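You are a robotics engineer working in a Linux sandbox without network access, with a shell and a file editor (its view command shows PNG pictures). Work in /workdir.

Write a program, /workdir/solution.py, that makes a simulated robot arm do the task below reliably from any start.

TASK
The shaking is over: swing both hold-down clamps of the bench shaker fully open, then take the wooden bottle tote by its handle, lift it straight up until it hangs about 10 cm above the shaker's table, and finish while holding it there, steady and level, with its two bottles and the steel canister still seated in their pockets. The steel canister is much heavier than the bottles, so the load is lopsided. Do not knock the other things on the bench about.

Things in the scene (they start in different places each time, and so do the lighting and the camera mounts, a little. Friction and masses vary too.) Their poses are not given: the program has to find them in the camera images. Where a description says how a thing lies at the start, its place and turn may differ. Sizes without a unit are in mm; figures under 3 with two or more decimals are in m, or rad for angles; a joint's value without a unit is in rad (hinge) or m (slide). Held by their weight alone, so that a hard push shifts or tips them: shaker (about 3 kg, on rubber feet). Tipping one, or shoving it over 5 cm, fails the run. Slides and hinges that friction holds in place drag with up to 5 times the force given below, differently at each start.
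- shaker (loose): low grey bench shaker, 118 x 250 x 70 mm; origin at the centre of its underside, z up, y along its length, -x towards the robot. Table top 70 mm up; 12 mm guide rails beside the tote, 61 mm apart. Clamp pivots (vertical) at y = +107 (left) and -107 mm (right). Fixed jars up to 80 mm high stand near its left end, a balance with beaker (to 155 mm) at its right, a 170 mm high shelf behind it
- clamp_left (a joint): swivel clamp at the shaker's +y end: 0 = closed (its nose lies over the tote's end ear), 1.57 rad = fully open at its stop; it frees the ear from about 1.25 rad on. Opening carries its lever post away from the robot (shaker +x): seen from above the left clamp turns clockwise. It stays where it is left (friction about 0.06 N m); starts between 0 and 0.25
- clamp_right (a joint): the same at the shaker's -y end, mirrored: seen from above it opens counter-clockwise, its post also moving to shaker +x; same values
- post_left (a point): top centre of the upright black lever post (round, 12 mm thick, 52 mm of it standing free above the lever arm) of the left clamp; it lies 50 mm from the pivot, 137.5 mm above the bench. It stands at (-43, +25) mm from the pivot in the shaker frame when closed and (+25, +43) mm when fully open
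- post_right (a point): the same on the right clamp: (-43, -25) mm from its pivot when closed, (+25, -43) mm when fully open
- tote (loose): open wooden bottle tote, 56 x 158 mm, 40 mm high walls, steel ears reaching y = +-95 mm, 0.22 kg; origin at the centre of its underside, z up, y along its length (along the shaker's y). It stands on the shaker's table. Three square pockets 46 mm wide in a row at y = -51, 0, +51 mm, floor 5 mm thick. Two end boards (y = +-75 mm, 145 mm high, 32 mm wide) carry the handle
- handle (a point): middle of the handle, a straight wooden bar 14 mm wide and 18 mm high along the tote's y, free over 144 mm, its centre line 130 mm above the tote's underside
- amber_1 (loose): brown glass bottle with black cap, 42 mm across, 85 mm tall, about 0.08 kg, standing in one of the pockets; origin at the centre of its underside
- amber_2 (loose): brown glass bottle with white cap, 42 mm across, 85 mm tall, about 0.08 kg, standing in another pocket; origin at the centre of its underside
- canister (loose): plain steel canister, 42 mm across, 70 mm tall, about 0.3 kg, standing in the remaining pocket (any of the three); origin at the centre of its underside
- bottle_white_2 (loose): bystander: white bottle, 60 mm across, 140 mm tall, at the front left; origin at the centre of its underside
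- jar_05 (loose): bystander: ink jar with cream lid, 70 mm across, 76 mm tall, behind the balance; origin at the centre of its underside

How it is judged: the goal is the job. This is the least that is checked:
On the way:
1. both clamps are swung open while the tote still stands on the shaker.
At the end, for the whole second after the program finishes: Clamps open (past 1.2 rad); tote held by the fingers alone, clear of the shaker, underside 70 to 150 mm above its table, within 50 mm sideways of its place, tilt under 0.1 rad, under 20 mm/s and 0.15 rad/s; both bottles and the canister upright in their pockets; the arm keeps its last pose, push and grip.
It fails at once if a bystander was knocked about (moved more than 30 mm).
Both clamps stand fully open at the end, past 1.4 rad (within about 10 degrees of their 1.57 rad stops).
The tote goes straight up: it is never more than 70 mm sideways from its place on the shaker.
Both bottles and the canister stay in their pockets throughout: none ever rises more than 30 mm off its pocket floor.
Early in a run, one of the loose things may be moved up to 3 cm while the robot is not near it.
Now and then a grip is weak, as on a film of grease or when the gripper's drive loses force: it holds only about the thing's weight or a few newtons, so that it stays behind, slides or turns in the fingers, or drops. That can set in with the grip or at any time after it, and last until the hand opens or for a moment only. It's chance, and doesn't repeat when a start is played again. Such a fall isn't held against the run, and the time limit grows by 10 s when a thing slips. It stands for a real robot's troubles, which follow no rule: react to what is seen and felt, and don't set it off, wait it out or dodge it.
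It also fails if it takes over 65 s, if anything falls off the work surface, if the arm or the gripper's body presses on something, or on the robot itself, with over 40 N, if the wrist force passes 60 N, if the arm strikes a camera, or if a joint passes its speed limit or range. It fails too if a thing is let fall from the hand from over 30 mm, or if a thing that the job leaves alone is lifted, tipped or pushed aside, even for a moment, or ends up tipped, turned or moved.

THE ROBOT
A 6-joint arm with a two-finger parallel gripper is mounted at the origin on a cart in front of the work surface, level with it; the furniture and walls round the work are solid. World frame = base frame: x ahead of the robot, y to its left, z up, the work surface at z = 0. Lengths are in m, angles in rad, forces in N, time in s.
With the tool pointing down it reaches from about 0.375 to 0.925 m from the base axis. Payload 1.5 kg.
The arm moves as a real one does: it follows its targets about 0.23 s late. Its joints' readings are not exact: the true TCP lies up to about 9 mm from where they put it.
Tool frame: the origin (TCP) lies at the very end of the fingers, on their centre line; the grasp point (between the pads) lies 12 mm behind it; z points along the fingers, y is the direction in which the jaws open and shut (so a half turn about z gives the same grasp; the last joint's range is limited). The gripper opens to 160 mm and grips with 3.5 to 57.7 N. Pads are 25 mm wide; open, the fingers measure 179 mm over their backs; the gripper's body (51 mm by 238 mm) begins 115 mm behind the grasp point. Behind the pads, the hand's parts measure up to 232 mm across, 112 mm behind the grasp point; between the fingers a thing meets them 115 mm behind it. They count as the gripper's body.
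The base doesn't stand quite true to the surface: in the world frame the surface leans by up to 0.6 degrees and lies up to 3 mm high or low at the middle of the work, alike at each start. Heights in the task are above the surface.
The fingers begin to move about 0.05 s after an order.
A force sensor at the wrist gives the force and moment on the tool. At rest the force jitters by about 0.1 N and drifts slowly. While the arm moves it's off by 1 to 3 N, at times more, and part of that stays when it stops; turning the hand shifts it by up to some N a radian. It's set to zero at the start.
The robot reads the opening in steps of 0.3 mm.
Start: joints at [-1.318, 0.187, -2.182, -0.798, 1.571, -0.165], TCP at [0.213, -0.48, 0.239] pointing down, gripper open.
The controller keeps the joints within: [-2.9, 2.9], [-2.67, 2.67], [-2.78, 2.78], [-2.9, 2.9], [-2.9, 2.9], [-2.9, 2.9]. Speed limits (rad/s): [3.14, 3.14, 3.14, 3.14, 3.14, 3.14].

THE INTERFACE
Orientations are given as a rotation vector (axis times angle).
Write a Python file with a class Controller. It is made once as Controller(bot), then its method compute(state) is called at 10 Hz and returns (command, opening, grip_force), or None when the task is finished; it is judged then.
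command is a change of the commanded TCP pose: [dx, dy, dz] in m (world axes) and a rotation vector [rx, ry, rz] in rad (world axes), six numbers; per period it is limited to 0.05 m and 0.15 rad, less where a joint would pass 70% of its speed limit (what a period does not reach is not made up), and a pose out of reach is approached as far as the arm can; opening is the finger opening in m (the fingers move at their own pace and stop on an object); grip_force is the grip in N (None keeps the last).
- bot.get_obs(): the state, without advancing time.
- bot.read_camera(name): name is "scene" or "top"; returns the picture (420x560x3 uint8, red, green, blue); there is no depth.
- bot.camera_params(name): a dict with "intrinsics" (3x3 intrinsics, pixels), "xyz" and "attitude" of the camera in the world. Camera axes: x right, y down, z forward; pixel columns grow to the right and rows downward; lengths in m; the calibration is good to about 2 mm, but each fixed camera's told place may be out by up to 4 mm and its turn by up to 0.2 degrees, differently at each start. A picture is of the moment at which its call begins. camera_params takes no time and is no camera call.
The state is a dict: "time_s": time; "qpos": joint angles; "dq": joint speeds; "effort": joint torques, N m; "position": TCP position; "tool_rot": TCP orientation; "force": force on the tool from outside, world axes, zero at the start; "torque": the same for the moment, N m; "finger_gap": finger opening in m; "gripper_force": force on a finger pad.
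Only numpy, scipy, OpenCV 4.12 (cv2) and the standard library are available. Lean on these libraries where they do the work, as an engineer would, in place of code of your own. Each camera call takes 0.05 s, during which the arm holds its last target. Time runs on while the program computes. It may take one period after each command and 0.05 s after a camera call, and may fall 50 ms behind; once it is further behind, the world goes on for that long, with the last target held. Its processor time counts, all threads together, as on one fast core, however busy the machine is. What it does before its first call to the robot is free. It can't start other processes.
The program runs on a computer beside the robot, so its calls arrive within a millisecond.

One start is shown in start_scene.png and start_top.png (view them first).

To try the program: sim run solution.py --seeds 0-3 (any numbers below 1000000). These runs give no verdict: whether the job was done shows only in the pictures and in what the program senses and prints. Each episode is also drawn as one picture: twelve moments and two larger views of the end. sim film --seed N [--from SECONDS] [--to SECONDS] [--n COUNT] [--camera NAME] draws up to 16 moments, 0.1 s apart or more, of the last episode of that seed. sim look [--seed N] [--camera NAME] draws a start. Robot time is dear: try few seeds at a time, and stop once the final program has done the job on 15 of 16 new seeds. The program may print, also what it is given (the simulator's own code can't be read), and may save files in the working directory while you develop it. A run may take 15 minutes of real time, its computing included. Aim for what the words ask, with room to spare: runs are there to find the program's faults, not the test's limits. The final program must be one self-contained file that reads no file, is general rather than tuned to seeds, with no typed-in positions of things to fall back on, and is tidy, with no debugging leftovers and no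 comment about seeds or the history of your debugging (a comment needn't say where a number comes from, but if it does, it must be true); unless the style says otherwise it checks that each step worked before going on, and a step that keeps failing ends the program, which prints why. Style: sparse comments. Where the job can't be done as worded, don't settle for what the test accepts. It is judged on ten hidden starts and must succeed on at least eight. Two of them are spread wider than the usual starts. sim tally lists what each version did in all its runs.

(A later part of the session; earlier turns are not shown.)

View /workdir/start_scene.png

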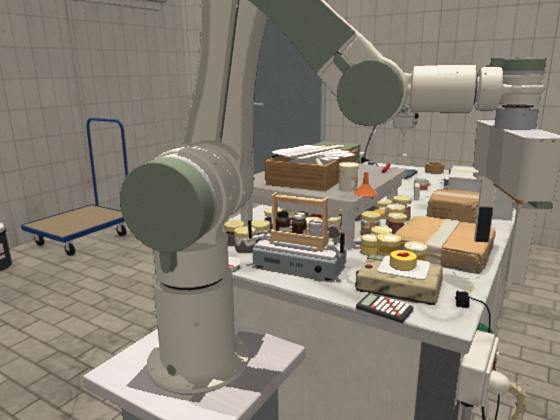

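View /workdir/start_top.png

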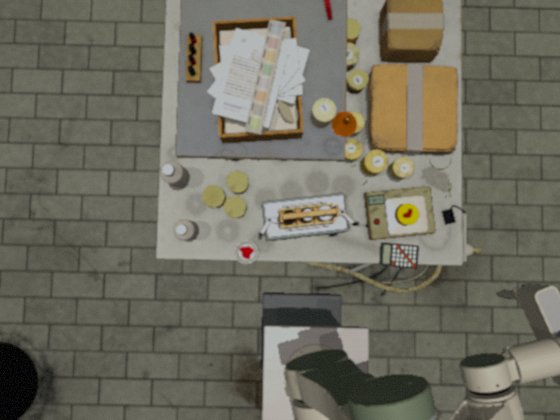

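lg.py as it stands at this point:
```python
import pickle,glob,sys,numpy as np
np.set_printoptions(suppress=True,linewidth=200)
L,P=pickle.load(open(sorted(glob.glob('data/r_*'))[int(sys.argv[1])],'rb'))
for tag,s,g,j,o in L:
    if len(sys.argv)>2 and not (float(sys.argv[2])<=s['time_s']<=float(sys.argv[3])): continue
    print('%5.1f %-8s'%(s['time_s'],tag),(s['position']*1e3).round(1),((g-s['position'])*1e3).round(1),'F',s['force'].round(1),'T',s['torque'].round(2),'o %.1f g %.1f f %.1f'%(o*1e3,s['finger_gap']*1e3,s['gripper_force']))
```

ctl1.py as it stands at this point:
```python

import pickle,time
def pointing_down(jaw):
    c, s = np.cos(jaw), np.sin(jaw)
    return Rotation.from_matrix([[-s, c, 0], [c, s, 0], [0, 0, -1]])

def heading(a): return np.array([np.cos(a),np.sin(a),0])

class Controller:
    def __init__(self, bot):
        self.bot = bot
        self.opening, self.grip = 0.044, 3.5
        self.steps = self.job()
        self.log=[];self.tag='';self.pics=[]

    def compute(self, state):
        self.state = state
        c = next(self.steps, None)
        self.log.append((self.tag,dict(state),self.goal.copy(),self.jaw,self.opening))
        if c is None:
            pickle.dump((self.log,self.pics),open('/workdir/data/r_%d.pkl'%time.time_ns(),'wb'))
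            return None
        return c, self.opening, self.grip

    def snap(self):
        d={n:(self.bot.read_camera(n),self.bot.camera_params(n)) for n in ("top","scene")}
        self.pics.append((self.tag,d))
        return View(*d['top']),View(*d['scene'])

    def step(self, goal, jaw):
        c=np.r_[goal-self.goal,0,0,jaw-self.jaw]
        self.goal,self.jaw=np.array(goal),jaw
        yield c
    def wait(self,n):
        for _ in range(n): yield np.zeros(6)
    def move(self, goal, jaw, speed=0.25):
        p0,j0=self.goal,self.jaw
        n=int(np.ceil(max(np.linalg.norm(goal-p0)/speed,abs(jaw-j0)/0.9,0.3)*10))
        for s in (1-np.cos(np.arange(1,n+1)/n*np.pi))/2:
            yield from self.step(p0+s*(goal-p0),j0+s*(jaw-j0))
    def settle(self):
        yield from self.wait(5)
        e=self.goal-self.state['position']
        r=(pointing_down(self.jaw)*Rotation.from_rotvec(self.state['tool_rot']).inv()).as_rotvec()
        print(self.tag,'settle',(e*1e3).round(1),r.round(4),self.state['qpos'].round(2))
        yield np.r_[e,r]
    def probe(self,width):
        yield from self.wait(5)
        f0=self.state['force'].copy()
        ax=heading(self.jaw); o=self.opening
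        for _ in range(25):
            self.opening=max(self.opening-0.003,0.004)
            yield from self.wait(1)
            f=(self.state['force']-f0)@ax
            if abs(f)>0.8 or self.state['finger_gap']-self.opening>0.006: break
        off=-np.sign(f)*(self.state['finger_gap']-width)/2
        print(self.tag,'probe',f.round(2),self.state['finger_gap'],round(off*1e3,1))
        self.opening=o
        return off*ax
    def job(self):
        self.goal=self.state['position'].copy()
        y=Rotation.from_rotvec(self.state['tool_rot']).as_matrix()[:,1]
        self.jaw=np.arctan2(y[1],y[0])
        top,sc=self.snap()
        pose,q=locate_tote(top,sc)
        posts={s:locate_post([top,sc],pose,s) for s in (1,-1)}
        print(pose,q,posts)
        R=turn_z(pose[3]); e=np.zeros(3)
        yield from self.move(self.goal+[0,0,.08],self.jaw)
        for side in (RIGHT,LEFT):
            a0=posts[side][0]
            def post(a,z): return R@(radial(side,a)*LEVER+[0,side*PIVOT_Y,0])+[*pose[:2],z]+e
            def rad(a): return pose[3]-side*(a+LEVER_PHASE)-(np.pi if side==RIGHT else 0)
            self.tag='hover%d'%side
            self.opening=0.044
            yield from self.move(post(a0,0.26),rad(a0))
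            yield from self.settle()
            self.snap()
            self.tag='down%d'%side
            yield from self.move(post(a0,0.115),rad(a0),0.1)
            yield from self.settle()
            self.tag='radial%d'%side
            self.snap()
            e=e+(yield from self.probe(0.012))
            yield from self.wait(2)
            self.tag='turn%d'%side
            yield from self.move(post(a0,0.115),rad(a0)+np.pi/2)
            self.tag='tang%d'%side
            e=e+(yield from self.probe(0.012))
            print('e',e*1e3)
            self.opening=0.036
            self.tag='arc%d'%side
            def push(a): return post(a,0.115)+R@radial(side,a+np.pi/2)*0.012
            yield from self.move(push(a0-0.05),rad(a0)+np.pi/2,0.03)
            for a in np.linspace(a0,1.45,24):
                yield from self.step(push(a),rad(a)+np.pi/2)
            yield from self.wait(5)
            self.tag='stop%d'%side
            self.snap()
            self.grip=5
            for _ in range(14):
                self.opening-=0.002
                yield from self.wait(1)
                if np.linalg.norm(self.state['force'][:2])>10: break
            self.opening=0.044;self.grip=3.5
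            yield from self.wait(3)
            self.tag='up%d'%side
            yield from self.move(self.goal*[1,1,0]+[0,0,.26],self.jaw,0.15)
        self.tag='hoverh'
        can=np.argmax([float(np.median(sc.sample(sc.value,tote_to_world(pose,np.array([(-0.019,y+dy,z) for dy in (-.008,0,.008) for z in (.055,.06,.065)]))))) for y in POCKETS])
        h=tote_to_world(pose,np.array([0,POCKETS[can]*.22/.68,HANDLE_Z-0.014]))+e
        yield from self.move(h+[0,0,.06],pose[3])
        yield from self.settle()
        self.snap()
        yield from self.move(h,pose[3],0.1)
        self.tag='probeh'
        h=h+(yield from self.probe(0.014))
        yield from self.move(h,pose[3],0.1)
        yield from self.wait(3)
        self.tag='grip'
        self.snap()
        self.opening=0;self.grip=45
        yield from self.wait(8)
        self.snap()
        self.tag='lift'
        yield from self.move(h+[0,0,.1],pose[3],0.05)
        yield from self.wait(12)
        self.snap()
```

```bash
cd /workdir; python3 - <<'E'
s=open('ctl1.py').read()
s=s.replace("""        if c is None:
            pickle.dump((self.log,self.pics),open('/workdir/data/r_%d.pkl'%time.time_ns(),'wb'))
""","""        pickle.dump(self.log[-1],self.f);self.f.flush()
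        if c is None:
""").replace("self.pics=[]","self.pics=[];self.f=open('/workdir/data/r_%d.pkl'%time.time_ns(),'wb')").replace("self.pics.append((self.tag,d))","pickle.dump((self.tag,d),self.f)")
a=s.index("            self.tag='radial%d'"); b=s.index("        self.tag='hoverh'")
s=s[:a]+'''            self.tag='radial%d'%side
            self.snap()
            e=e+(yield from self.probe(0.012))
            yield from self.wait(2)
            if side==RIGHT:
                self.tag='turn%d'%side
                yield from self.move(post(a0,0.115),rad(a0)+np.pi/2)
                self.tag='tang%d'%side
                e=e+(yield from self.probe(0.012))
            print('e',e*1e3)
            def jaw(a):
                r=-np.pi/2+side*(np.pi/2-a-LEVER_PHASE)+pose[3]
                return -np.pi/2+side*np.clip(side*(r+np.pi/2),-0.26,0.8)
            def push(a,back=0): return post(a,0.115)-heading(jaw(a)+np.pi/2)*(0.0185+back)
            self.tag='back%d'%side
            yield from self.move(post(a0,0.115),jaw(a0))
            yield from self.move(push(a0,0.008),jaw(a0),0.05)
            self.opening=0.002
            yield from self.wait(7)
            self.tag='arc%d'%side
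            yield from self.move(push(a0),jaw(a0),0.02)
            for a in np.linspace(a0,1.42,26):
                yield from self.step(push(a),jaw(a))
            self.tag='stop%d'%side
            for a in np.arange(1.42,1.72,0.012):
                yield from self.step(push(a),jaw(a))
                if np.linalg.norm(self.state['force'][:2])>12: break
            print('ended',a)
            self.tag='up%d'%side
            yield from self.move(push(a,0.01),jaw(a))
            yield from self.move(self.goal*[1,1,0]+[0,0,.26],self.jaw,0.15)
            self.snap()
        self.opening=0.044
'''+s[b:]
s=s.replace("rad(a0))","rad(a0) if side==RIGHT else -1.2)").replace("rad(a0),0.1)","self.jaw,0.1)").replace("yield from self.wait(5)\n        f0","yield from self.wait(9)\n        f0")
open('ctl1.py','w').write(s)
E
cat > lg.py <<'E'
import pickle,glob,sys,numpy as np
np.set_printoptions(suppress=True,linewidth=200)
def load(i):
    f=open(sorted(glob.glob('data/r_*'))[i] if isinstance(i,int) else i,'rb');A=[]
    try:
        while 1:A.append(pickle.load(f))
    except Exception:pass
    return [a for a in A if len(a)>2],[a for a in A if len(a)==2]
if __name__=='__main__':
  L,P=load(int(sys.argv[1]))
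  for tag,s,g,j,o in L:
    if len(sys.argv)>2 and not (float(sys.argv[2])<=s['time_s']<=float(sys.argv[3])): continue
    print('%4.1f %s'%(s['time_s'],tag),*(s['position']*1e3).round(1),'|',*((g-s['position'])*1e3).round(1),'F',*s['force'].round(1),'T',*s['torque'].round(2),'o %.0f g %.1f f %.1f'%(o*1e3,s['finger_gap']*1e3,s['gripper_force']))
E
cat vis.py ctl1.py > exp.py; sim run exp.py --seeds 0;python3 lg.py -1 5 31
```

```text
seed 0: stopped at 36.90 s: the force at the wrist passed 60 N (36.9 s, 0.93 s of it while the program computed)
  peaks (forces smoothed over 0.04 s; joint_speed as a share of its limit): {'wrist_N': 60.18, 'joint_speed': 0.5}
  printed:
    [ 0.53849745  0.03324183  0.07       -0.15338007  0.        ] (np.float64(0.9118889570236206), np.float64(0.7320626378059387)) {1: (np.float64(-0.03000000000000011), np.float64(0.051000000000000004), np.float64(0.5074855108234164)), -1: (np.float64(0.1799999999999997), np.float64(0.051000000000000004), np.float64(0.8212963948236345))}
    hover-1 settle [-0.9  6.3 -4.9] [-0.0001 -0.0001  0.001 ] [-0.39  0.06 -2.23 -0.72  1.57  0.63]
    down-1 settle [-0.9 -0.5 -0.6] [ 0.0006  0.0012 -0.0011] [-0.38  0.47 -2.41 -1.32  1.57  0.64]
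    radial-1 probe 3.48 0.018428 -3.2
    tang-1 probe -4.57 0.02439 6.2
    e [ 5.98972435 -3.58204176  0.        ]
    ended 1.42
    hover1 settle [0.5 1.1 0.7] [ 0.001  -0.0008  0.0015] [ 0.15  0.19 -2.09 -0.71  1.57 -0.22]
    down1 settle [-0.4 -1.3 -0.7] [-0.0002  0.0012 -0.0014] [ 0.15  0.53 -2.24 -1.2   1.57 -0.22]
    radial1 probe -1.94 0.033332999999999995 10.7
    e [  9.85481334 -13.52363667   0.        ]
    ended 1.7200000000000002
    hoverh settle [ 0.3 -0.4  0.6] [ 0.0009 -0.0004  0.001 ] [-0.15  0.22 -2.11 -0.76  1.57 -1.57]
seed 0 drawn, picture: /workdir/pics/film_16_0.png
1 run
 5.1 down-1 481.2 -98.7 154.5 | -1.6 -0.1 -33.2 F -0.9 -0.7 -1.0 T 0.02 0.05 0.01 o 44 g 43.9 f 0.0
 5.2 down-1 481.2 -98.6 142.1 | -1.5 -0.2 -25.5 F -2.2 -0.7 -2.0 T 0.02 0.06 0.0 o 44 g 43.9 f 0.0
 5.3 down-1 481.0 -98.6 131.7 | -1.4 -0.2 -16.7 F -0.6 -0.5 -0.2 T 0.02 0.04 0.0 o 44 g 43.9 f 0.0
 5.4 down-1 480.9 -98.5 123.7 | -1.3 -0.2 -8.7 F -0.9 0.5 -0.2 T 0.02 0.04 0.01 o 44 g 43.9 f 0.0
 5.5 down-1 480.5 -98.4 118.7 | -0.9 -0.4 -3.7 F -1.4 0.0 -0.3 T 0.03 0.05 0.0 o 44 g 43.9 f 0.0
 5.6 down-1 480.5 -98.4 116.7 | -0.9 -0.4 -1.7 F -0.8 0.2 0.0 T 0.01 0.05 0.0 o 44 g 43.9 f 0.0
 5.7 down-1 480.7 -98.5 116.2 | -1.1 -0.3 -1.2 F -0.8 0.3 -0.1 T 0.02 0.05 0.01 o 44 g 43.9 f 0.0
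 5.8 down-1 480.7 -98.4 115.9 | -1.1 -0.4 -0.9 F -0.8 -0.0 -0.0 T 0.01 0.05 0.0 o 44 g 43.9 f 0.0
 5.9 down-1 480.6 -98.3 115.6 | -0.9 -0.5 -0.6 F -0.9 0.2 -0.1 T 0.02 0.05 0.0 o 44 g 43.9 f 0.0
 6.0 radial-1 480.4 -98.2 115.4 | -0.8 -0.6 -0.4 F -0.8 0.3 -0.1 T 0.01 0.05 0.0 o 44 g 43.9 f 0.0
 6.2 radial-1 479.6 -97.9 114.6 | -0.0 -0.9 0.4 F -1.0 0.3 -0.2 T 0.02 0.05 0.0 o 44 g 43.9 f 0.0
 6.3 radial-1 479.5 -97.9 114.5 | 0.1 -0.9 0.5 F -1.0 0.2 -0.2 T 0.04 0.05 0.01 o 44 g 43.9 f 0.0
 6.4 radial-1 479.4 -98.2 114.4 | 0.2 -0.6 0.6 F -0.8 0.3 -0.2 T 0.02 0.04 0.01 o 44 g 43.9 f 0.0
 6.5 radial-1 479.3 -98.4 114.4 | 0.3 -0.4 0.6 F -0.8 0.2 -0.3 T 0.03 0.04 0.01 o 44 g 43.9 f 0.0
 6.6 radial-1 479.2 -98.5 114.4 | 0.4 -0.3 0.6 F -1.0 0.1 -0.2 T 0.03 0.05 0.01 o 44 g 43.9 f 0.0
 6.7 radial-1 479.2 -98.6 114.3 | 0.4 -0.2 0.7 F -0.7 0.4 -0.1 T 0.02 0.04 0.01 o 44 g 43.9 f 0.0
 6.8 radial-1 479.2 -98.6 114.3 | 0.4 -0.1 0.7 F -0.9 0.4 -0.0 T 0.03 0.05 -0.0 o 44 g 43.9 f 0.0
 6.9 radial-1 479.2 -98.7 114.3 | 0.4 -0.1 0.7 F -0.9 0.3 -0.1 T 0.02 0.05 0.0 o 44 g 43.9 f 0.0
 7.0 radial-1 479.2 -98.7 114.3 | 0.4 -0.1 0.7 F -0.9 0.4 -0.2 T 0.03 0.05 0.01 o 41 g 43.9 f 0.0
 7.1 radial-1 479.2 -98.7 114.3 | 0.5 -0.1 0.7 F -0.8 0.4 -0.2 T 0.02 0.04 0.01 o 38 g 42.0 f 0.0
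 7.2 radial-1 479.2 -98.7 114.3 | 0.5 -0.1 0.7 F -0.8 0.4 -0.1 T 0.03 0.05 0.01 o 35 g 39.3 f 0.0
 7.3 radial-1 479.2 -98.7 114.3 | 0.4 -0.1 0.7 F -0.9 0.3 -0.1 T 0.03 0.05 -0.0 o 32 g 36.3 f 0.0
 7.4 radial-1 479.2 -98.7 114.3 | 0.4 -0.1 0.7 F -0.8 0.3 -0.2 T 0.03 0.04 -0.0 o 29 g 33.3 f 0.0
 7.5 radial-1 479.2 -98.7 114.3 | 0.4 -0.1 0.7 F -0.9 0.4 -0.1 T 0.01 0.04 -0.0 o 26 g 30.4 f 0.0
 7.6 radial-1 479.2 -98.7 114.3 | 0.5 -0.1 0.7 F -0.8 0.3 -0.1 T 0.02 0.04 0.02 o 23 g 27.4 f 0.0
 7.7 radial-1 479.2 -98.7 114.3 | 0.4 -0.1 0.7 F -0.8 0.4 -0.2 T 0.03 0.05 0.0 o 20 g 24.4 f 0.0
 7.8 radial-1 479.2 -98.6 114.3 | 0.4 -0.1 0.7 F -0.8 0.4 -0.2 T 0.02 0.06 0.01 o 17 g 21.4 f 0.0
 7.9 radial-1 478.5 -99.2 114.2 | 1.1 0.5 0.8 F -4.6 -0.3 3.9 T -0.13 1.0 0.01 o 44 g 18.4 f 1.7
 8.0 radial-1 479.1 -98.3 114.2 | 0.5 -0.5 0.8 F -0.2 1.2 -0.3 T 0.11 -0.02 -0.01 o 44 g 22.0 f 0.0
 8.1 turn-1 479.0 -98.3 114.1 | 0.7 -0.5 0.9 F -0.8 0.4 -0.4 T 0.03 0.04 0.01 o 44 g 38.5 f 0.0
 8.2 turn-1 479.0 -98.3 114.2 | 0.7 -0.4 0.8 F -1.0 0.3 0.0 T 0.03 0.04 0.01 o 44 g 43.4 f 0.0
 8.3 turn-1 479.0 -98.3 114.2 | 0.8 -0.4 0.8 F -0.6 0.1 0.0 T 0.02 0.05 -0.0 o 44 g 43.9 f 0.0
 8.4 turn-1 478.9 -98.4 114.1 | 1.0 -0.2 0.9 F -1.3 -0.7 0.1 T 0.02 0.05 0.0 o 44 g 43.9 f 0.0
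 8.5 turn-1 478.9 -98.5 114.2 | 1.2 0.0 0.8 F -1.7 0.2 0.3 T 0.01 0.06 0.01 o 44 g 43.9 f 0.0
 8.6 turn-1 478.9 -98.5 114.1 | 1.4 0.1 0.9 F -1.6 -0.3 -0.2 T 0.02 0.08 -0.0 o 44 g 43.9 f 0.0
 8.7 turn-1 479.0 -98.5 114.1 | 1.5 0.3 0.9 F -2.0 -1.3 -0.9 T 0.01 0.09 0.0 o 44 g 43.9 f 0.0
 8.8 turn-1 479.2 -98.6 114.2 | 1.6 0.6 0.8 F -1.1 0.6 0.0 T 0.0 0.11 0.01 o 44 g 43.9 f 0.0
 8.9 turn-1 479.4 -98.8 114.2 | 1.6 0.8 0.8 F -4.1 -0.1 -1.5 T 0.0 0.14 0.01 o 44 g 43.9 f 0.0
 9.0 turn-1 479.6 -98.7 114.3 | 1.6 0.9 0.7 F -4.6 -1.6 -0.3 T -0.01 0.17 0.02 o 44 g 43.9 f 0.0
 9.1 turn-1 479.9 -98.6 114.3 | 1.5 0.9 0.7 F -5.8 -1.5 0.2 T -0.02 0.18 0.03 o 44 g 43.9 f 0.0
 9.2 turn-1 480.2 -98.5 114.4 | 1.5 1.0 0.6 F -4.9 -1.2 0.2 T -0.03 0.21 0.04 o 44 g 43.9 f 0.0
 9.3 turn-1 480.4 -98.3 114.4 | 1.4 0.9 0.6 F -5.7 -2.0 0.1 T -0.05 0.23 0.04 o 44 g 43.9 f 0.0
 9.4 turn-1 480.7 -98.2 114.4 | 1.3 0.9 0.6 F -6.2 -2.0 0.0 T -0.09 0.25 0.05 o 44 g 43.9 f 0.0
 9.5 turn-1 480.9 -98.1 114.4 | 1.3 0.9 0.6 F -7.2 -3.8 0.5 T -0.11 0.26 0.06 o 44 g 43.9 f 0.0
 9.6 turn-1 481.1 -97.9 114.4 | 1.2 0.8 0.6 F -6.8 -4.1 -0.4 T -0.13 0.28 0.08 o 44 g 43.9 f 0.0
 9.7 turn-1 481.2 -97.8 114.4 | 1.1 0.7 0.6 F -6.7 -5.4 0.5 T -0.15 0.27 0.09 o 44 g 43.9 f 0.0
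 9.8 turn-1 481.4 -97.7 114.4 | 1.0 0.7 0.6 F -7.1 -5.1 -0.0 T -0.17 0.27 0.07 o 44 g 43.9 f 0.0
 9.9 tang-1 481.5 -97.7 114.4 | 0.9 0.6 0.6 F -8.0 -5.6 -0.1 T -0.17 0.27 0.08 o 44 g 43.9 f 0.0
10.0 tang-1 481.6 -97.6 114.4 | 0.8 0.6 0.6 F -8.2 -5.7 -0.5 T -0.19 0.3 0.08 o 44 g 43.9 f 0.0
10.1 tang-1 481.6 -97.6 114.3 | 0.8 0.5 0.7 F -7.7 -5.3 -0.2 T -0.2 0.29 0.08 o 44 g 43.9 f 0.0
10.2 tang-1 481.7 -97.4 114.3 | 0.6 0.3 0.7 F -7.8 -5.4 -0.4 T -0.19 0.28 0.09 o 44 g 43.9 f 0.0
10.3 tang-1 481.8 -97.2 114.3 | 0.5 0.1 0.7 F -8.0 -5.8 -0.3 T -0.18 0.29 0.09 o 44 g 43.9 f 0.0
10.4 tang-1 481.9 -97.0 114.3 | 0.5 -0.1 0.7 F -7.6 -6.1 -0.1 T -0.2 0.28 0.09 o 44 g 43.9 f 0.0
10.5 tang-1 481.9 -97.0 114.3 | 0.4 -0.1 0.7 F -7.6 -5.9 -0.1 T -0.2 0.29 0.08 o 44 g 43.9 f 0.0
10.6 tang-1 481.9 -96.9 114.3 | 0.4 -0.1 0.7 F -7.8 -5.9 -0.0 T -0.2 0.29 0.08 o 44 g 43.9 f 0.0
10.7 tang-1 481.9 -96.9 114.3 | 0.4 -0.1 0.7 F -7.5 -6.0 -0.1 T -0.19 0.29 0.09 o 44 g 43.9 f 0.0
10.8 tang-1 481.9 -96.9 114.3 | 0.4 -0.2 0.7 F -7.7 -6.0 -0.1 T -0.2 0.28 0.08 o 41 g 43.9 f 0.0
10.9 tang-1 481.9 -96.9 114.3 | 0.4 -0.2 0.7 F -7.6 -5.9 -0.1 T -0.2 0.29 0.08 o 38 g 42.0 f 0.0
11.0 tang-1 481.9 -96.9 114.3 | 0.4 -0.2 0.7 F -7.7 -5.9 -0.2 T -0.2 0.28 0.08 o 35 g 39.3 f 0.0
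11.1 tang-1 481.9 -96.9 114.3 | 0.4 -0.2 0.7 F -7.6 -6.0 -0.1 T -0.2 0.28 0.08 o 32 g 36.3 f 0.0
11.2 tang-1 481.9 -96.9 114.3 | 0.4 -0.2 0.7 F -7.8 -5.9 -0.1 T -0.2 0.28 0.08 o 29 g 33.3 f 0.0
11.3 tang-1 481.9 -96.9 114.3 | 0.4 -0.1 0.7 F -7.7 -6.0 -0.1 T -0.2 0.28 0.09 o 26 g 30.4 f 0.0
11.4 tang-1 481.9 -96.9 114.3 | 0.4 -0.1 0.7 F -7.7 -5.9 -0.1 T -0.19 0.27 0.09 o 23 g 27.4 f 0.0
11.5 back-1 481.4 -96.0 114.0 | 0.9 -1.1 1.0 F -11.4 -2.9 3.9 T 0.57 1.19 0.07 o 44 g 24.4 f 2.2
11.6 back-1 481.8 -97.1 114.2 | 0.7 -0.1 0.8 F -7.8 -6.8 -0.1 T -0.28 0.27 0.09 o 44 g 27.9 f 0.0
11.7 back-1 481.9 -96.9 114.2 | 0.8 -0.6 0.8 F -7.6 -5.7 0.1 T -0.16 0.28 0.1 o 44 g 41.2 f 0.0
11.8 back-1 482.0 -97.0 114.3 | 0.8 -0.8 0.7 F -7.3 -6.0 0.2 T -0.18 0.26 0.09 o 44 g 43.6 f 0.0
11.9 back-1 481.9 -97.1 114.3 | 1.1 -1.2 0.7 F -8.3 -6.3 0.1 T -0.2 0.29 0.07 o 44 g 43.9 f 0.0
12.0 back-1 482.3 -97.2 114.4 | 1.1 -1.5 0.6 F -6.7 -5.5 -0.5 T -0.17 0.28 0.08 o 44 g 43.9 f 0.0
12.1 back-1 482.6 -97.3 114.4 | 1.1 -1.9 0.6 F -7.6 -4.0 -0.8 T -0.14 0.27 0.07 o 44 g 43.9 f 0.0
12.2 back-1 482.8 -97.5 114.4 | 1.2 -2.2 0.6 F -7.0 -3.9 -1.1 T -0.13 0.26 0.08 o 44 g 43.9 f 0.0
12.3 back-1 483.1 -97.9 114.4 | 1.2 -2.3 0.6 F -7.3 -1.9 -0.1 T -0.1 0.27 0.06 o 44 g 43.9 f 0.0
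12.4 back-1 483.4 -98.4 114.4 | 1.2 -2.3 0.6 F -6.0 -1.5 -0.9 T -0.08 0.24 0.06 o 44 g 43.9 f 0.0
12.5 back-1 483.7 -98.9 114.4 | 1.2 -2.3 0.6 F -7.1 -1.2 0.7 T -0.05 0.23 0.05 o 44 g 43.9 f 0.0
12.6 back-1 484.0 -99.4 114.4 | 1.1 -2.2 0.6 F -5.5 0.1 -0.1 T -0.03 0.23 0.04 o 44 g 43.9 f 0.0
12.7 back-1 484.3 -99.9 114.4 | 1.0 -2.0 0.6 F -5.1 -1.5 0.1 T -0.02 0.19 0.02 o 44 g 43.9 f 0.0
12.8 back-1 484.6 -100.3 114.4 | 0.9 -1.8 0.6 F -5.0 -0.5 0.3 T -0.0 0.17 0.02 o 44 g 43.9 f 0.0
12.9 back-1 484.8 -100.7 114.4 | 0.8 -1.6 0.6 F -4.3 -0.3 -0.4 T -0.01 0.15 0.01 o 44 g 43.9 f 0.0
13.0 back-1 485.0 -101.1 114.4 | 0.6 -1.3 0.6 F -3.1 -0.4 0.7 T -0.0 0.13 0.01 o 44 g 43.9 f 0.0
13.1 back-1 485.2 -101.3 114.4 | -0.8 0.2 0.6 F -2.8 0.2 0.2 T 0.01 0.11 0.01 o 44 g 43.9 f 0.0
13.2 back-1 485.3 -101.5 114.4 | -4.3 3.9 0.6 F -2.2 0.1 0.2 T 0.01 0.1 0.0 o 44 g 43.9 f 0.0
13.3 back-1 485.2 -101.4 114.4 | -8.9 8.5 0.6 F -2.3 0.3 -0.1 T 0.02 0.07 0.01 o 44 g 43.9 f 0.0
13.4 back-1 483.4 -100.6 113.9 | -11.6 12.5 1.1 F -1.8 -0.4 -0.5 T -0.02 0.08 0.01 o 44 g 43.9 f 0.0
13.5 back-1 480.1 -97.7 113.9 | -11.8 13.1 1.1 F -2.3 0.5 0.8 T 0.0 0.1 0.0 o 44 g 43.9 f 0.0
13.6 back-1 476.2 -93.5 114.0 | -9.1 10.2 1.0 F -2.6 0.3 -0.3 T 0.02 0.1 0.0 o 44 g 43.9 f 0.0
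13.7 back-1 472.4 -89.3 114.2 | -5.2 5.9 0.8 F -2.6 -0.1 -0.2 T 0.02 0.11 0.01 o 2 g 43.9 f 0.0
13.8 back-1 469.5 -86.1 114.2 | -2.3 2.8 0.8 F -2.3 0.2 -0.1 T 0.05 0.12 0.01 o 2 g 39.6 f 0.0
13.9 back-1 468.0 -84.5 114.3 | -0.9 1.1 0.7 F -2.7 0.3 -0.1 T 0.04 0.11 0.02 o 2 g 22.0 f 0.0
14.0 back-1 465.9 -86.7 114.2 | 1.2 3.3 0.8 F -7.9 -4.5 3.6 T -1.07 1.25 -0.09 o 2 g 14.6 f 3.4
14.1 back-1 465.6 -86.9 114.3 | 1.5 3.6 0.7 F -7.1 -5.2 2.4 T -1.3 1.19 -0.09 o 2 g 13.8 f 3.5
14.2 back-1 465.5 -86.9 114.3 | 1.6 3.6 0.7 F -6.7 -5.6 1.7 T -1.38 1.1 -0.09 o 2 g 13.5 f 3.5
14.3 back-1 465.5 -86.9 114.3 | 1.6 3.6 0.7 F -6.3 -6.0 0.9 T -1.42 1.02 -0.07 o 2 g 13.5 f 3.5
14.4 arc-1 465.5 -86.9 114.3 | 2.4 2.7 0.7 F -6.1 -6.0 0.8 T -1.44 0.96 -0.08 o 2 g 13.5 f 3.5
14.5 arc-1 465.5 -86.9 114.3 | 4.4 0.7 0.7 F -6.0 -6.0 0.8 T -1.45 0.97 -0.08 o 2 g 13.5 f 3.5
14.6 arc-1 465.5 -86.9 114.3 | 6.4 -1.4 0.7 F -6.1 -6.1 1.0 T -1.45 0.97 -0.07 o 2 g 13.5 f 3.5
14.7 arc-1 466.0 -86.6 114.3 | 6.7 -2.5 0.7 F -8.3 -4.0 1.8 T -0.99 1.43 -0.1 o 2 g 14.6 f 3.5
14.8 arc-1 467.0 -86.5 114.0 | 5.8 -2.5 1.0 F -10.8 -0.9 4.5 T -0.31 2.09 -0.12 o 2 g 16.3 f 3.5
14.9 arc-1 467.9 -87.7 113.7 | 6.2 -3.5 1.3 F -11.3 -1.2 3.7 T -0.3 2.14 -0.11 o 2 g 16.0 f 3.5
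15.0 arc-1 468.8 -88.6 113.7 | 6.7 -4.5 1.3 F -11.0 -1.2 4.2 T -0.33 2.11 -0.12 o 2 g 16.5 f 3.5
15.1 arc-1 469.6 -89.6 113.7 | 7.5 -5.5 1.3 F -11.0 -0.9 4.3 T -0.35 2.09 -0.1 o 2 g 16.5 f 3.5
15.2 arc-1 470.7 -91.2 113.7 | 8.0 -5.7 1.3 F -11.2 -1.0 3.7 T -0.39 2.06 -0.11 o 2 g 16.5 f 3.5
15.3 arc-1 472.1 -93.1 113.7 | 8.0 -6.0 1.3 F -10.6 -1.5 3.4 T -0.42 2.02 -0.1 o 2 g 16.3 f 3.5
15.4 arc-1 473.6 -95.0 113.7 | 7.7 -6.5 1.3 F -10.0 -2.1 3.0 T -0.47 1.97 -0.11 o 2 g 16.0 f 3.5
15.5 arc-1 475.1 -97.0 113.8 | 7.5 -6.7 1.2 F -9.8 -1.3 3.5 T -0.51 1.93 -0.1 o 2 g 15.4 f 3.5
15.6 arc-1 476.5 -99.3 113.8 | 7.5 -6.7 1.2 F -10.1 -3.1 2.9 T -0.59 1.89 -0.09 o 2 g 14.6 f 3.5
15.7 arc-1 477.8 -101.6 113.8 | 7.7 -6.5 1.2 F -9.0 -3.2 2.3 T -0.65 1.86 -0.09 o 2 g 13.3 f 3.5
15.8 arc-1 479.2 -103.9 113.8 | 8.0 -6.3 1.2 F -9.2 -2.9 2.2 T -0.67 1.78 -0.07 o 2 g 11.9 f 3.5
15.9 arc-1 480.9 -105.6 113.8 | 8.0 -6.6 1.2 F -8.9 -1.5 1.2 T -0.41 1.53 -0.06 o 2 g 11.9 f 3.5
16.0 arc-1 482.7 -107.2 113.8 | 8.1 -7.0 1.2 F -8.6 -0.7 0.9 T -0.23 1.34 -0.04 o 2 g 11.9 f 3.5
16.1 arc-1 484.6 -108.7 113.8 | 8.1 -7.2 1.2 F -7.7 -0.9 1.3 T -0.04 1.2 -0.03 o 2 g 11.9 f 3.5
16.2 arc-1 486.5 -110.1 113.8 | 8.2 -7.6 1.2 F -8.4 0.3 1.1 T 0.18 1.12 -0.0 o 2 g 11.9 f 3.5
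16.3 arc-1 488.5 -111.4 113.7 | 8.3 -7.9 1.3 F -8.1 0.7 0.8 T 0.39 1.06 0.01 o 2 g 11.9 f 3.5
16.4 arc-1 490.6 -112.6 113.7 | 8.4 -8.1 1.3 F -8.0 1.0 1.2 T 0.61 1.04 0.04 o 2 g 11.9 f 3.5
16.5 arc-1 492.7 -113.7 113.7 | 8.5 -8.4 1.3 F -9.2 2.2 2.2 T 0.83 0.99 0.06 o 2 g 11.9 f 3.5
16.6 arc-1 494.9 -114.8 113.6 | 8.6 -8.6 1.4 F -9.4 3.2 1.8 T 1.06 1.01 0.08 o 2 g 11.9 f 3.5
16.7 arc-1 497.2 -115.7 113.6 | 8.7 -8.9 1.4 F -9.5 4.4 2.9 T 1.29 1.05 0.1 o 2 g 11.9 f 3.5
16.8 arc-1 499.5 -116.5 113.5 | 8.8 -9.1 1.5 F -10.0 5.4 3.3 T 1.52 1.1 0.13 o 2 g 11.9 f 3.5
16.9 arc-1 501.9 -117.3 113.4 | 8.9 -9.2 1.6 F -9.6 5.2 4.1 T 1.75 1.16 0.15 o 2 g 11.9 f 3.5
17.0 arc-1 504.2 -118.4 113.4 | 9.1 -8.9 1.6 F -11.0 4.6 4.0 T 1.7 1.26 0.15 o 2 g 13.0 f 3.5
17.1 arc-1 506.6 -119.6 113.4 | 9.3 -8.4 1.6 F -11.0 3.9 5.1 T 1.68 1.34 0.16 o 2 g 14.4 f 3.5
17.2 arc-1 509.0 -120.7 113.4 | 9.5 -7.8 1.6 F -12.1 5.2 5.6 T 1.6 1.42 0.17 o 2 g 16.0 f 3.5
17.3 arc-1 511.4 -121.9 113.4 | 9.8 -7.1 1.6 F -12.4 3.5 5.1 T 1.53 1.49 0.16 o 2 g 17.9 f 3.5
17.4 stop-1 513.8 -123.1 113.4 | 7.4 -5.9 1.6 F -13.0 2.7 5.0 T 1.48 1.55 0.17 o 2 g 20.1 f 3.5
17.5 up-1 516.2 -124.2 113.4 | 2.5 -5.3 1.6 F -13.0 2.6 4.7 T 1.39 1.61 0.19 o 2 g 22.2 f 3.5
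17.6 up-1 517.9 -124.8 113.4 | -4.1 -5.8 1.6 F -13.2 2.9 4.2 T 1.37 1.63 0.2 o 2 g 23.3 f 3.5
17.7 up-1 518.2 -124.8 113.4 | -6.9 -6.3 1.6 F -12.8 2.8 4.7 T 1.39 1.47 0.18 o 2 g 23.3 f 3.5
17.8 up-1 517.9 -124.0 113.5 | -6.5 -7.1 5.0 F -7.5 3.3 1.5 T 1.58 0.2 0.11 o 2 g 22.0 f 3.5
17.9 up-1 516.2 -123.2 113.6 | -4.9 -7.9 15.3 F -3.2 5.0 -1.2 T 1.8 -0.65 0.08 o 2 g 19.8 f 3.5
18.0 up-1 513.4 -123.5 113.9 | -2.1 -7.7 31.0 F -4.1 5.2 -3.7 T 1.71 -0.55 0.08 o 2 g 19.8 f 3.5
18.1 up-1 509.8 -123.5 116.3 | 1.6 -7.6 48.8 F -6.7 3.6 -7.4 T 1.51 0.15 0.13 o 2 g 18.2 f 3.5
18.2 up-1 506.0 -123.6 123.3 | 5.4 -7.5 64.2 F -11.3 2.3 -8.7 T 1.34 1.17 0.16 o 2 g 13.8 f 3.5
18.3 up-1 505.8 -127.2 138.2 | 5.6 -4.0 71.7 F -9.6 -4.8 -3.0 T -0.18 0.43 0.06 o 2 g 4.3 f 0.0
18.4 up-1 510.8 -129.4 160.6 | 0.5 -1.7 69.6 F -6.7 -4.2 2.2 T -0.15 0.23 0.07 o 2 g 2.2 f 0.0
18.5 up-1 510.5 -129.3 180.7 | 0.9 -1.8 65.4 F -7.9 -4.1 -0.4 T -0.13 0.27 0.06 o 2 g 2.2 f 0.0
18.6 up-1 510.8 -129.5 202.0 | 0.5 -1.6 54.5 F -9.1 -3.7 2.1 T -0.14 0.27 0.05 o 2 g 1.9 f 0.0
18.7 up-1 511.1 -129.6 221.7 | 0.2 -1.5 38.3 F -6.8 -3.9 -0.3 T -0.14 0.28 0.06 o 2 g 1.9 f 0.0
18.8 hover1 511.2 -129.6 237.9 | 0.4 3.5 22.1 F -7.1 -4.0 1.5 T -0.11 0.27 0.07 o 44 g 1.9 f 0.0
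19.0 hover1 510.6 -129.4 254.3 | 1.4 18.1 5.7 F -7.0 -3.5 0.3 T -0.14 0.27 0.06 o 44 g 6.5 f 0.0
19.1 hover1 510.1 -129.0 256.2 | 2.7 41.3 3.8 F -7.4 -5.2 0.0 T -0.23 0.27 0.07 o 44 g 24.1 f 0.0
19.2 hover1 510.5 -122.9 257.2 | 3.3 66.0 2.8 F -8.6 -5.3 -0.0 T -0.22 0.3 0.06 o 44 g 40.4 f 0.0
19.3 hover1 512.2 -109.3 258.8 | 2.8 88.2 1.2 F -9.1 -5.3 -0.1 T -0.24 0.27 0.06 o 44 g 43.6 f 0.0
19.4 hover1 512.9 -87.5 258.8 | 3.3 104.8 1.2 F -7.6 -6.0 -2.5 T -0.24 0.28 0.06 o 44 g 43.9 f 0.0
19.5 hover1 514.1 -59.2 258.8 | 3.4 114.9 1.2 F -8.6 -4.5 -0.8 T -0.21 0.27 0.07 o 44 g 43.9 f 0.0
19.6 hover1 515.5 -26.1 258.9 | 3.1 117.6 1.1 F -7.1 -5.9 -1.0 T -0.17 0.26 0.06 o 44 g 43.9 f 0.0
19.7 hover1 516.5 10.0 258.9 | 3.1 112.2 1.1 F -8.3 -3.3 -0.4 T -0.15 0.31 0.07 o 44 g 43.9 f 0.0
19.8 hover1 517.9 46.4 259.2 | 2.5 99.4 0.8 F -8.5 -5.0 0.7 T -0.15 0.28 0.07 o 44 g 43.9 f 0.0
19.9 hover1 518.9 81.0 259.2 | 2.0 79.6 0.8 F -8.5 -5.5 -1.9 T -0.11 0.26 0.07 o 44 g 43.9 f 0.0
20.0 hover1 519.4 111.4 259.1 | 1.6 54.3 0.9 F -7.4 -4.6 1.0 T -0.09 0.26 0.08 o 44 g 43.9 f 0.0
20.1 hover1 519.6 135.4 258.9 | 1.4 30.2 1.1 F -7.4 -3.7 -2.0 T -0.06 0.26 0.08 o 44 g 43.9 f 0.0
20.2 hover1 519.5 151.6 258.8 | 1.5 14.1 1.2 F -7.6 -5.0 0.2 T -0.06 0.28 0.08 o 44 g 43.9 f 0.0
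20.3 hover1 519.8 159.6 258.8 | 1.2 6.1 1.2 F -7.3 -4.3 0.1 T -0.11 0.27 0.08 o 44 g 43.9 f 0.0
20.4 hover1 520.2 162.8 259.0 | 0.9 2.9 1.0 F -7.9 -4.8 -0.3 T -0.15 0.28 0.08 o 44 g 43.9 f 0.0
20.5 hover1 520.4 164.0 259.2 | 0.6 1.7 0.8 F -7.5 -4.8 -0.2 T -0.17 0.27 0.07 o 44 g 43.9 f 0.0
20.6 hover1 520.6 164.6 259.3 | 0.5 1.1 0.7 F -7.3 -4.8 -0.2 T -0.17 0.27 0.07 o 44 g 43.9 f 0.0
20.7 down1 520.6 165.0 259.3 | 0.4 0.7 -0.9 F -7.2 -5.0 -0.4 T -0.16 0.27 0.06 o 44 g 43.9 f 0.0
20.9 down1 521.0 166.1 259.9 | -0.0 -0.4 -6.1 F -7.3 -5.0 0.1 T -0.17 0.26 0.07 o 44 g 43.9 f 0.0
21.0 down1 520.9 166.5 259.4 | 0.1 -0.8 -13.3 F -7.6 -5.0 -0.3 T -0.17 0.3 0.09 o 44 g 43.9 f 0.0
21.1 down1 522.0 166.8 258.4 | -1.0 -1.2 -22.4 F -7.4 -5.2 0.6 T -0.17 0.28 0.08 o 44 g 43.9 f 0.0
21.2 down1 521.9 166.9 253.7 | -0.9 -1.3 -30.0 F -7.1 -4.8 0.6 T -0.16 0.28 0.08 o 44 g 43.9 f 0.0
21.3 down1 521.5 166.9 246.1 | -0.5 -1.3 -36.2 F -6.5 -4.9 0.7 T -0.16 0.28 0.07 o 44 g 43.9 f 0.0
21.4 down1 521.5 166.9 236.5 | -0.5 -1.3 -41.4 F -7.7 -4.5 1.3 T -0.17 0.28 0.09 o 44 g 43.9 f 0.0
21.5 down1 521.6 166.9 224.9 | -0.6 -1.3 -45.0 F -8.0 -4.7 0.2 T -0.17 0.28 0.07 o 44 g 43.9 f 0.0
21.6 down1 521.8 167.0 211.8 | -0.7 -1.3 -46.7 F -8.5 -4.1 -0.6 T -0.17 0.29 0.06 o 44 g 43.9 f 0.0
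21.7 down1 521.8 167.0 197.5 | -0.8 -1.3 -46.2 F -7.9 -3.7 -0.5 T -0.15 0.27 0.08 o 44 g 43.9 f 0.0
21.8 down1 521.9 167.0 182.7 | -0.9 -1.3 -43.8 F -7.1 -3.7 0.8 T -0.16 0.28 0.07 o 44 g 43.9 f 0.0
21.9 down1 521.9 167.0 168.2 | -0.8 -1.3 -39.3 F -6.5 -5.0 1.0 T -0.17 0.28 0.08 o 44 g 43.9 f 0.0
22.0 down1 521.8 166.9 154.4 | -0.8 -1.3 -33.1 F -7.1 -3.5 0.0 T -0.16 0.28 0.07 o 44 g 43.9 f 0.0
22.1 down1 521.7 166.9 142.0 | -0.7 -1.3 -25.4 F -7.5 -5.0 0.1 T -0.16 0.26 0.07 o 44 g 43.9 f 0.0
22.2 down1 521.6 166.9 131.6 | -0.5 -1.2 -16.6 F -8.1 -4.1 -1.3 T -0.16 0.26 0.07 o 44 g 43.9 f 0.0
22.3 down1 521.3 166.8 123.7 | -0.3 -1.2 -8.7 F -8.0 -4.8 0.1 T -0.17 0.28 0.08 o 44 g 43.9 f 0.0
22.4 down1 521.2 166.9 119.0 | -0.2 -1.2 -4.0 F -7.7 -4.0 -0.6 T -0.15 0.28 0.06 o 44 g 43.9 f 0.0
22.5 down1 521.4 166.9 117.0 | -0.3 -1.2 -2.0 F -7.6 -4.3 -0.3 T -0.17 0.27 0.06 o 44 g 43.9 f 0.0
22.6 down1 521.6 166.9 116.4 | -0.6 -1.3 -1.4 F -7.4 -4.7 0.0 T -0.16 0.27 0.06 o 44 g 43.9 f 0.0
22.7 down1 521.6 166.9 116.0 | -0.6 -1.3 -1.0 F -7.6 -4.6 -0.0 T -0.17 0.28 0.07 o 44 g 43.9 f 0.0
22.8 down1 521.4 166.9 115.7 | -0.4 -1.3 -0.7 F -7.6 -4.6 0.1 T -0.15 0.27 0.07 o 44 g 43.9 f 0.0
22.9 radial1 521.3 166.9 115.5 | -0.3 -1.2 -0.5 F -7.2 -4.4 -0.2 T -0.16 0.28 0.07 o 44 g 43.9 f 0.0
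23.1 radial1 520.6 166.8 114.6 | 0.5 -1.1 0.4 F -7.7 -4.9 0.2 T -0.17 0.27 0.07 o 44 g 43.9 f 0.0
23.2 radial1 520.5 166.6 114.5 | 0.6 -0.9 0.5 F -7.7 -4.6 0.0 T -0.18 0.28 0.07 o 44 g 43.9 f 0.0
23.3 radial1 520.6 166.3 114.4 | 0.5 -0.6 0.6 F -7.6 -4.7 0.1 T -0.17 0.27 0.08 o 44 g 43.9 f 0.0
23.4 radial1 520.6 166.0 114.4 | 0.4 -0.3 0.6 F -7.4 -4.6 -0.0 T -0.16 0.27 0.06 o 44 g 43.9 f 0.0
23.5 radial1 520.6 165.8 114.3 | 0.4 -0.1 0.7 F -7.5 -4.7 0.1 T -0.16 0.28 0.08 o 44 g 43.9 f 0.0
23.6 radial1 520.7 165.7 114.3 | 0.4 -0.1 0.7 F -7.4 -4.6 -0.0 T -0.16 0.27 0.07 o 44 g 43.9 f 0.0
23.7 radial1 520.7 165.7 114.3 | 0.4 -0.0 0.7 F -7.5 -4.7 -0.1 T -0.15 0.27 0.07 o 44 g 43.9 f 0.0
23.8 radial1 520.7 165.7 114.3 | 0.4 0.0 0.7 F -7.4 -4.7 -0.0 T -0.17 0.28 0.08 o 44 g 43.9 f 0.0
23.9 radial1 520.6 165.6 114.3 | 0.4 0.0 0.7 F -7.5 -4.7 -0.1 T -0.17 0.27 0.07 o 41 g 43.9 f 0.0
24.0 radial1 520.7 165.6 114.3 | 0.4 0.0 0.7 F -7.4 -4.6 -0.0 T -0.16 0.28 0.08 o 38 g 42.0 f 0.0
24.1 radial1 520.7 165.6 114.3 | 0.4 0.0 0.7 F -7.5 -4.7 -0.1 T -0.16 0.27 0.08 o 35 g 39.3 f 0.0
24.2 radial1 520.6 165.6 114.3 | 0.4 0.0 0.7 F -7.5 -4.7 0.0 T -0.16 0.26 0.07 o 32 g 36.3 f 0.0
24.3 radial1 520.4 166.5 114.3 | 0.7 -0.9 0.7 F -8.4 -3.0 1.1 T 0.27 0.61 0.08 o 44 g 33.3 f 1.0
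24.4 radial1 520.6 165.3 114.3 | 0.4 0.3 0.7 F -7.7 -5.6 0.0 T -0.27 0.25 0.07 o 44 g 36.9 f 0.0
24.5 back1 520.5 165.4 114.2 | 0.9 -0.7 0.8 F -7.9 -4.5 -0.1 T -0.13 0.3 0.08 o 44 g 43.1 f 0.0
24.6 back1 520.7 165.2 114.3 | 1.7 -3.0 0.7 F -7.5 -4.8 0.4 T -0.17 0.27 0.06 o 44 g 43.9 f 0.0
24.7 back1 520.7 165.1 114.3 | 2.9 -5.9 0.7 F -7.8 -4.1 0.3 T -0.15 0.28 0.07 o 44 g 43.9 f 0.0
24.8 back1 521.0 164.0 114.2 | 3.5 -7.3 0.8 F -8.5 -5.2 -0.7 T -0.15 0.28 0.07 o 44 g 43.9 f 0.0
24.9 back1 521.6 162.9 114.2 | 3.3 -7.1 0.8 F -6.3 -3.2 -0.9 T 0.42 0.09 0.03 o 44 g 43.9 f 1.1
25.0 back1 521.8 163.3 114.1 | 1.9 -8.9 0.9 F -9.6 0.9 1.5 T 1.35 0.74 0.0 o 44 g 44.2 f 3.2
25.1 back1 522.5 163.6 114.3 | -2.2 -12.7 0.7 F -6.3 3.7 -1.5 T 2.14 0.06 -0.09 o 44 g 45.5 f 3.5
25.2 back1 523.1 162.1 114.4 | -7.4 -15.9 0.6 F -7.4 2.2 -0.2 T 2.09 0.2 -0.1 o 44 g 49.3 f 3.5
25.3 back1 522.3 160.1 114.4 | -11.3 -18.6 0.6 F -7.2 1.3 1.1 T 2.02 0.32 -0.07 o 44 g 51.5 f 3.5
25.4 back1 519.3 157.0 114.2 | -11.6 -19.0 0.8 F -8.5 2.3 1.0 T 2.04 0.35 -0.04 o 44 g 51.8 f 3.5
25.5 back1 515.2 152.8 114.0 | -8.8 -16.1 1.0 F -8.2 2.7 -0.2 T 2.01 0.36 -0.0 o 44 g 51.8 f 3.5
25.6 back1 511.2 149.3 113.8 | -4.8 -12.6 1.2 F -7.7 4.2 -0.8 T 2.27 0.4 0.09 o 2 g 50.7 f 4.4
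25.7 back1 509.0 142.0 114.1 | -2.5 -5.3 0.9 F -5.9 -3.9 1.0 T 0.24 -0.15 0.2 o 2 g 41.2 f 2.1
25.8 back1 507.5 138.0 113.9 | -1.0 -1.3 1.1 F -8.2 -7.3 0.8 T -0.28 0.33 0.09 o 2 g 22.2 f 0.0
25.9 back1 506.3 136.9 113.7 | 0.2 -0.2 1.3 F -7.7 -7.4 -0.0 T -0.27 0.3 0.09 o 2 g 5.4 f 0.0
26.0 back1 506.4 136.6 114.1 | 0.1 0.1 0.9 F -7.6 -7.6 0.2 T -0.26 0.27 0.1 o 2 g 2.4 f 0.0
26.1 back1 506.3 136.6 114.2 | 0.2 0.1 0.8 F -7.7 -7.5 0.3 T -0.25 0.28 0.09 o 2 g 2.2 f 0.0
26.2 back1 506.2 136.6 114.3 | 0.3 0.1 0.7 F -7.5 -7.5 -0.1 T -0.27 0.28 0.08 o 2 g 1.9 f 0.0
26.3 arc1 506.1 136.7 114.3 | 0.8 0.6 0.7 F -7.5 -7.4 0.1 T -0.26 0.28 0.1 o 2 g 1.9 f 0.0
26.4 arc1 506.1 136.7 114.3 | 2.3 2.0 0.7 F -7.5 -7.5 0.0 T -0.27 0.29 0.09 o 2 g 1.9 f 0.0
26.5 arc1 506.1 136.7 114.3 | 4.0 3.8 0.7 F -7.6 -7.4 0.1 T -0.26 0.28 0.1 o 2 g 1.9 f 0.0
26.6 arc1 506.7 136.8 114.5 | 4.8 5.1 0.5 F -7.7 -7.5 -0.2 T -0.28 0.29 0.09 o 2 g 1.9 f 0.0
26.7 arc1 508.4 138.0 115.0 | 3.6 4.5 0.0 F -7.7 -6.8 0.2 T -0.27 0.27 0.1 o 2 g 1.9 f 0.0
26.8 arc1 509.7 139.6 114.8 | 2.3 2.9 0.2 F -7.8 -8.0 -0.5 T -0.27 0.27 0.09 o 2 g 1.9 f 0.0
26.9 arc1 510.7 141.0 114.5 | 3.2 3.7 0.5 F -8.1 -7.5 -0.1 T -0.26 0.28 0.1 o 2 g 1.9 f 0.0
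27.0 arc1 511.2 141.8 114.4 | 4.6 5.1 0.6 F -7.8 -7.8 0.1 T -0.27 0.29 0.1 o 2 g 1.9 f 0.0
27.1 arc1 511.9 142.8 114.2 | 5.3 6.8 0.8 F -7.5 -7.7 -0.1 T -0.28 0.29 0.11 o 2 g 1.9 f 0.0
27.2 arc1 513.4 144.5 114.3 | 5.3 7.8 0.7 F -7.8 -8.2 -0.1 T -0.27 0.27 0.11 o 2 g 1.9 f 0.0
27.3 arc1 515.0 146.7 114.3 | 5.3 8.3 0.7 F -7.1 -7.3 -0.5 T -0.26 0.26 0.1 o 2 g 1.9 f 0.0
27.4 arc1 516.4 149.1 114.3 | 5.6 8.3 0.7 F -8.1 -6.8 -0.6 T -0.25 0.28 0.09 o 2 g 1.9 f 0.0
27.5 arc1 517.9 151.7 114.2 | 6.1 8.1 0.8 F -7.8 -6.6 0.3 T -0.24 0.28 0.09 o 2 g 1.9 f 0.0
27.6 arc1 519.5 154.3 114.2 | 6.5 7.9 0.8 F -7.7 -6.3 -0.5 T -0.21 0.29 0.08 o 2 g 1.9 f 0.0
27.7 arc1 521.3 156.8 114.2 | 7.0 7.5 0.8 F -7.8 -5.6 0.0 T -0.22 0.29 0.09 o 2 g 1.9 f 0.0
27.8 arc1 523.1 159.3 114.1 | 7.4 7.1 0.9 F -8.0 -5.1 0.6 T -0.21 0.3 0.08 o 2 g 1.9 f 0.0
27.9 arc1 525.1 161.6 114.1 | 7.9 6.7 0.9 F -8.0 -5.7 0.1 T -0.19 0.28 0.09 o 2 g 1.9 f 0.0
28.0 arc1 527.2 163.8 114.1 | 8.3 6.3 0.9 F -7.3 -5.3 -0.4 T -0.18 0.29 0.09 o 2 g 1.9 f 0.0
28.1 arc1 529.5 165.9 114.0 | 8.7 5.8 1.0 F -7.2 -5.1 0.7 T -0.16 0.28 0.06 o 2 g 1.9 f 0.0
28.2 arc1 531.8 167.8 114.0 | 9.0 5.4 1.0 F -6.8 -4.2 -0.6 T -0.14 0.27 0.07 o 2 g 1.9 f 0.0
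28.3 arc1 534.3 169.6 113.9 | 9.4 4.9 1.1 F -8.6 -4.0 -0.5 T -0.13 0.27 0.07 o 2 g 1.9 f 0.0
28.4 arc1 536.9 171.2 113.9 | 9.7 4.4 1.1 F -7.7 -3.2 0.4 T -0.13 0.26 0.06 o 2 g 1.9 f 0.0
28.5 arc1 539.5 172.7 113.8 | 10.0 3.8 1.2 F -8.1 -4.0 -0.3 T -0.12 0.26 0.06 o 2 g 1.9 f 0.0
28.6 arc1 542.3 174.1 113.8 | 10.2 3.3 1.2 F -7.3 -3.6 -0.7 T -0.1 0.25 0.05 o 2 g 1.9 f 0.0
28.7 arc1 545.1 175.2 113.7 | 10.4 2.8 1.3 F -6.4 -2.8 0.7 T -0.08 0.24 0.06 o 2 g 1.9 f 0.0
28.8 arc1 548.0 176.2 113.7 | 10.6 2.2 1.3 F -6.8 -2.3 0.0 T -0.07 0.23 0.05 o 2 g 1.9 f 0.0
28.9 arc1 550.9 177.1 113.7 | 10.6 1.0 1.3 F -6.7 -2.3 0.2 T -0.07 0.24 0.05 o 2 g 1.9 f 0.0
29.0 arc1 553.9 177.7 113.6 | 10.3 -0.6 1.4 F -5.8 -0.9 0.7 T -0.06 0.24 0.04 o 2 g 1.9 f 0.0
29.1 arc1 556.8 178.2 113.6 | 10.1 -2.1 1.4 F -5.5 -1.2 0.6 T -0.05 0.21 0.03 o 2 g 1.9 f 0.0
29.2 arc1 559.4 178.6 113.6 | 10.1 -3.8 1.4 F -4.8 -1.8 0.2 T -0.03 0.21 0.05 o 2 g 1.9 f 0.0
29.3 arc1 562.4 178.0 113.8 | 9.7 -4.6 1.2 F -5.9 -1.6 0.1 T -0.04 0.2 0.04 o 2 g 1.9 f 0.0
29.4 stop1 565.4 176.7 114.0 | 6.7 -3.3 1.0 F -5.8 -1.5 0.3 T -0.05 0.21 0.05 o 2 g 1.9 f 0.0
29.5 stop1 568.2 175.2 114.1 | 4.4 -2.2 0.9 F -5.6 -1.0 0.1 T -0.05 0.19 0.05 o 2 g 1.9 f 0.0
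29.6 stop1 570.2 174.1 114.2 | 2.9 -1.4 0.8 F -5.4 -1.1 -0.4 T -0.05 0.18 0.04 o 2 g 1.9 f 0.0
29.7 stop1 571.1 173.6 114.2 | 2.5 -1.1 0.8 F -5.4 -1.2 -0.5 T -0.05 0.22 0.04 o 2 g 1.9 f 0.0
29.8 stop1 571.8 173.2 114.2 | 2.3 -1.1 0.8 F -5.5 -0.8 0.1 T -0.04 0.21 0.03 o 2 g 1.9 f 0.0
29.9 stop1 572.4 172.9 114.3 | 2.2 -1.1 0.7 F -5.4 -0.9 -0.2 T -0.05 0.21 0.03 o 2 g 1.9 f 0.0
30.0 stop1 573.0 172.5 114.3 | 2.1 -1.1 0.7 F -5.4 -0.8 -0.2 T -0.04 0.22 0.05 o 2 g 1.9 f 0.0
30.1 stop1 573.5 172.2 114.3 | 2.1 -1.1 0.7 F -5.5 -1.2 0.0 T -0.04 0.21 0.04 o 2 g 1.9 f 0.0
30.2 stop1 574.1 171.9 114.3 | 2.0 -1.1 0.7 F -5.5 -1.1 0.1 T -0.04 0.21 0.03 o 2 g 1.9 f 0.0
30.3 stop1 574.6 171.5 114.3 | 2.0 -1.1 0.7 F -5.4 -0.9 -0.2 T -0.04 0.21 0.04 o 2 g 1.9 f 0.0
30.4 stop1 575.1 171.2 114.3 | 2.0 -1.1 0.7 F -5.4 -1.3 -0.3 T -0.04 0.21 0.04 o 2 g 1.9 f 0.0
30.5 stop1 575.6 170.8 114.3 | 2.0 -1.1 0.7 F -5.3 -1.3 -0.2 T -0.05 0.21 0.04 o 2 g 1.9 f 0.0
30.6 stop1 576.1 170.5 114.3 | 1.9 -1.2 0.7 F -5.5 -1.4 0.1 T -0.04 0.21 0.03 o 2 g 1.9 f 0.0
30.7 stop1 576.5 170.1 114.3 | 1.9 -1.2 0.7 F -5.4 -1.3 0.0 T -0.04 0.21 0.03 o 2 g 1.9 f 0.0
30.8 stop1 577.0 169.7 114.3 | 1.9 -1.2 0.7 F -5.6 -1.0 0.1 T -0.03 0.21 0.04 o 2 g 1.9 f 0.0
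30.9 stop1 577.5 169.4 114.3 | 1.9 -1.2 0.7 F -5.6 -1.0 0.1 T -0.04 0.21 0.04 o 2 g 1.9 f 0.0
31.0 stop1 578.0 169.0 114.3 | 1.9 -1.2 0.7 F -5.7 -1.3 0.5 T -0.04 0.22 0.04 o 2 g 1.9 f 0.0
```

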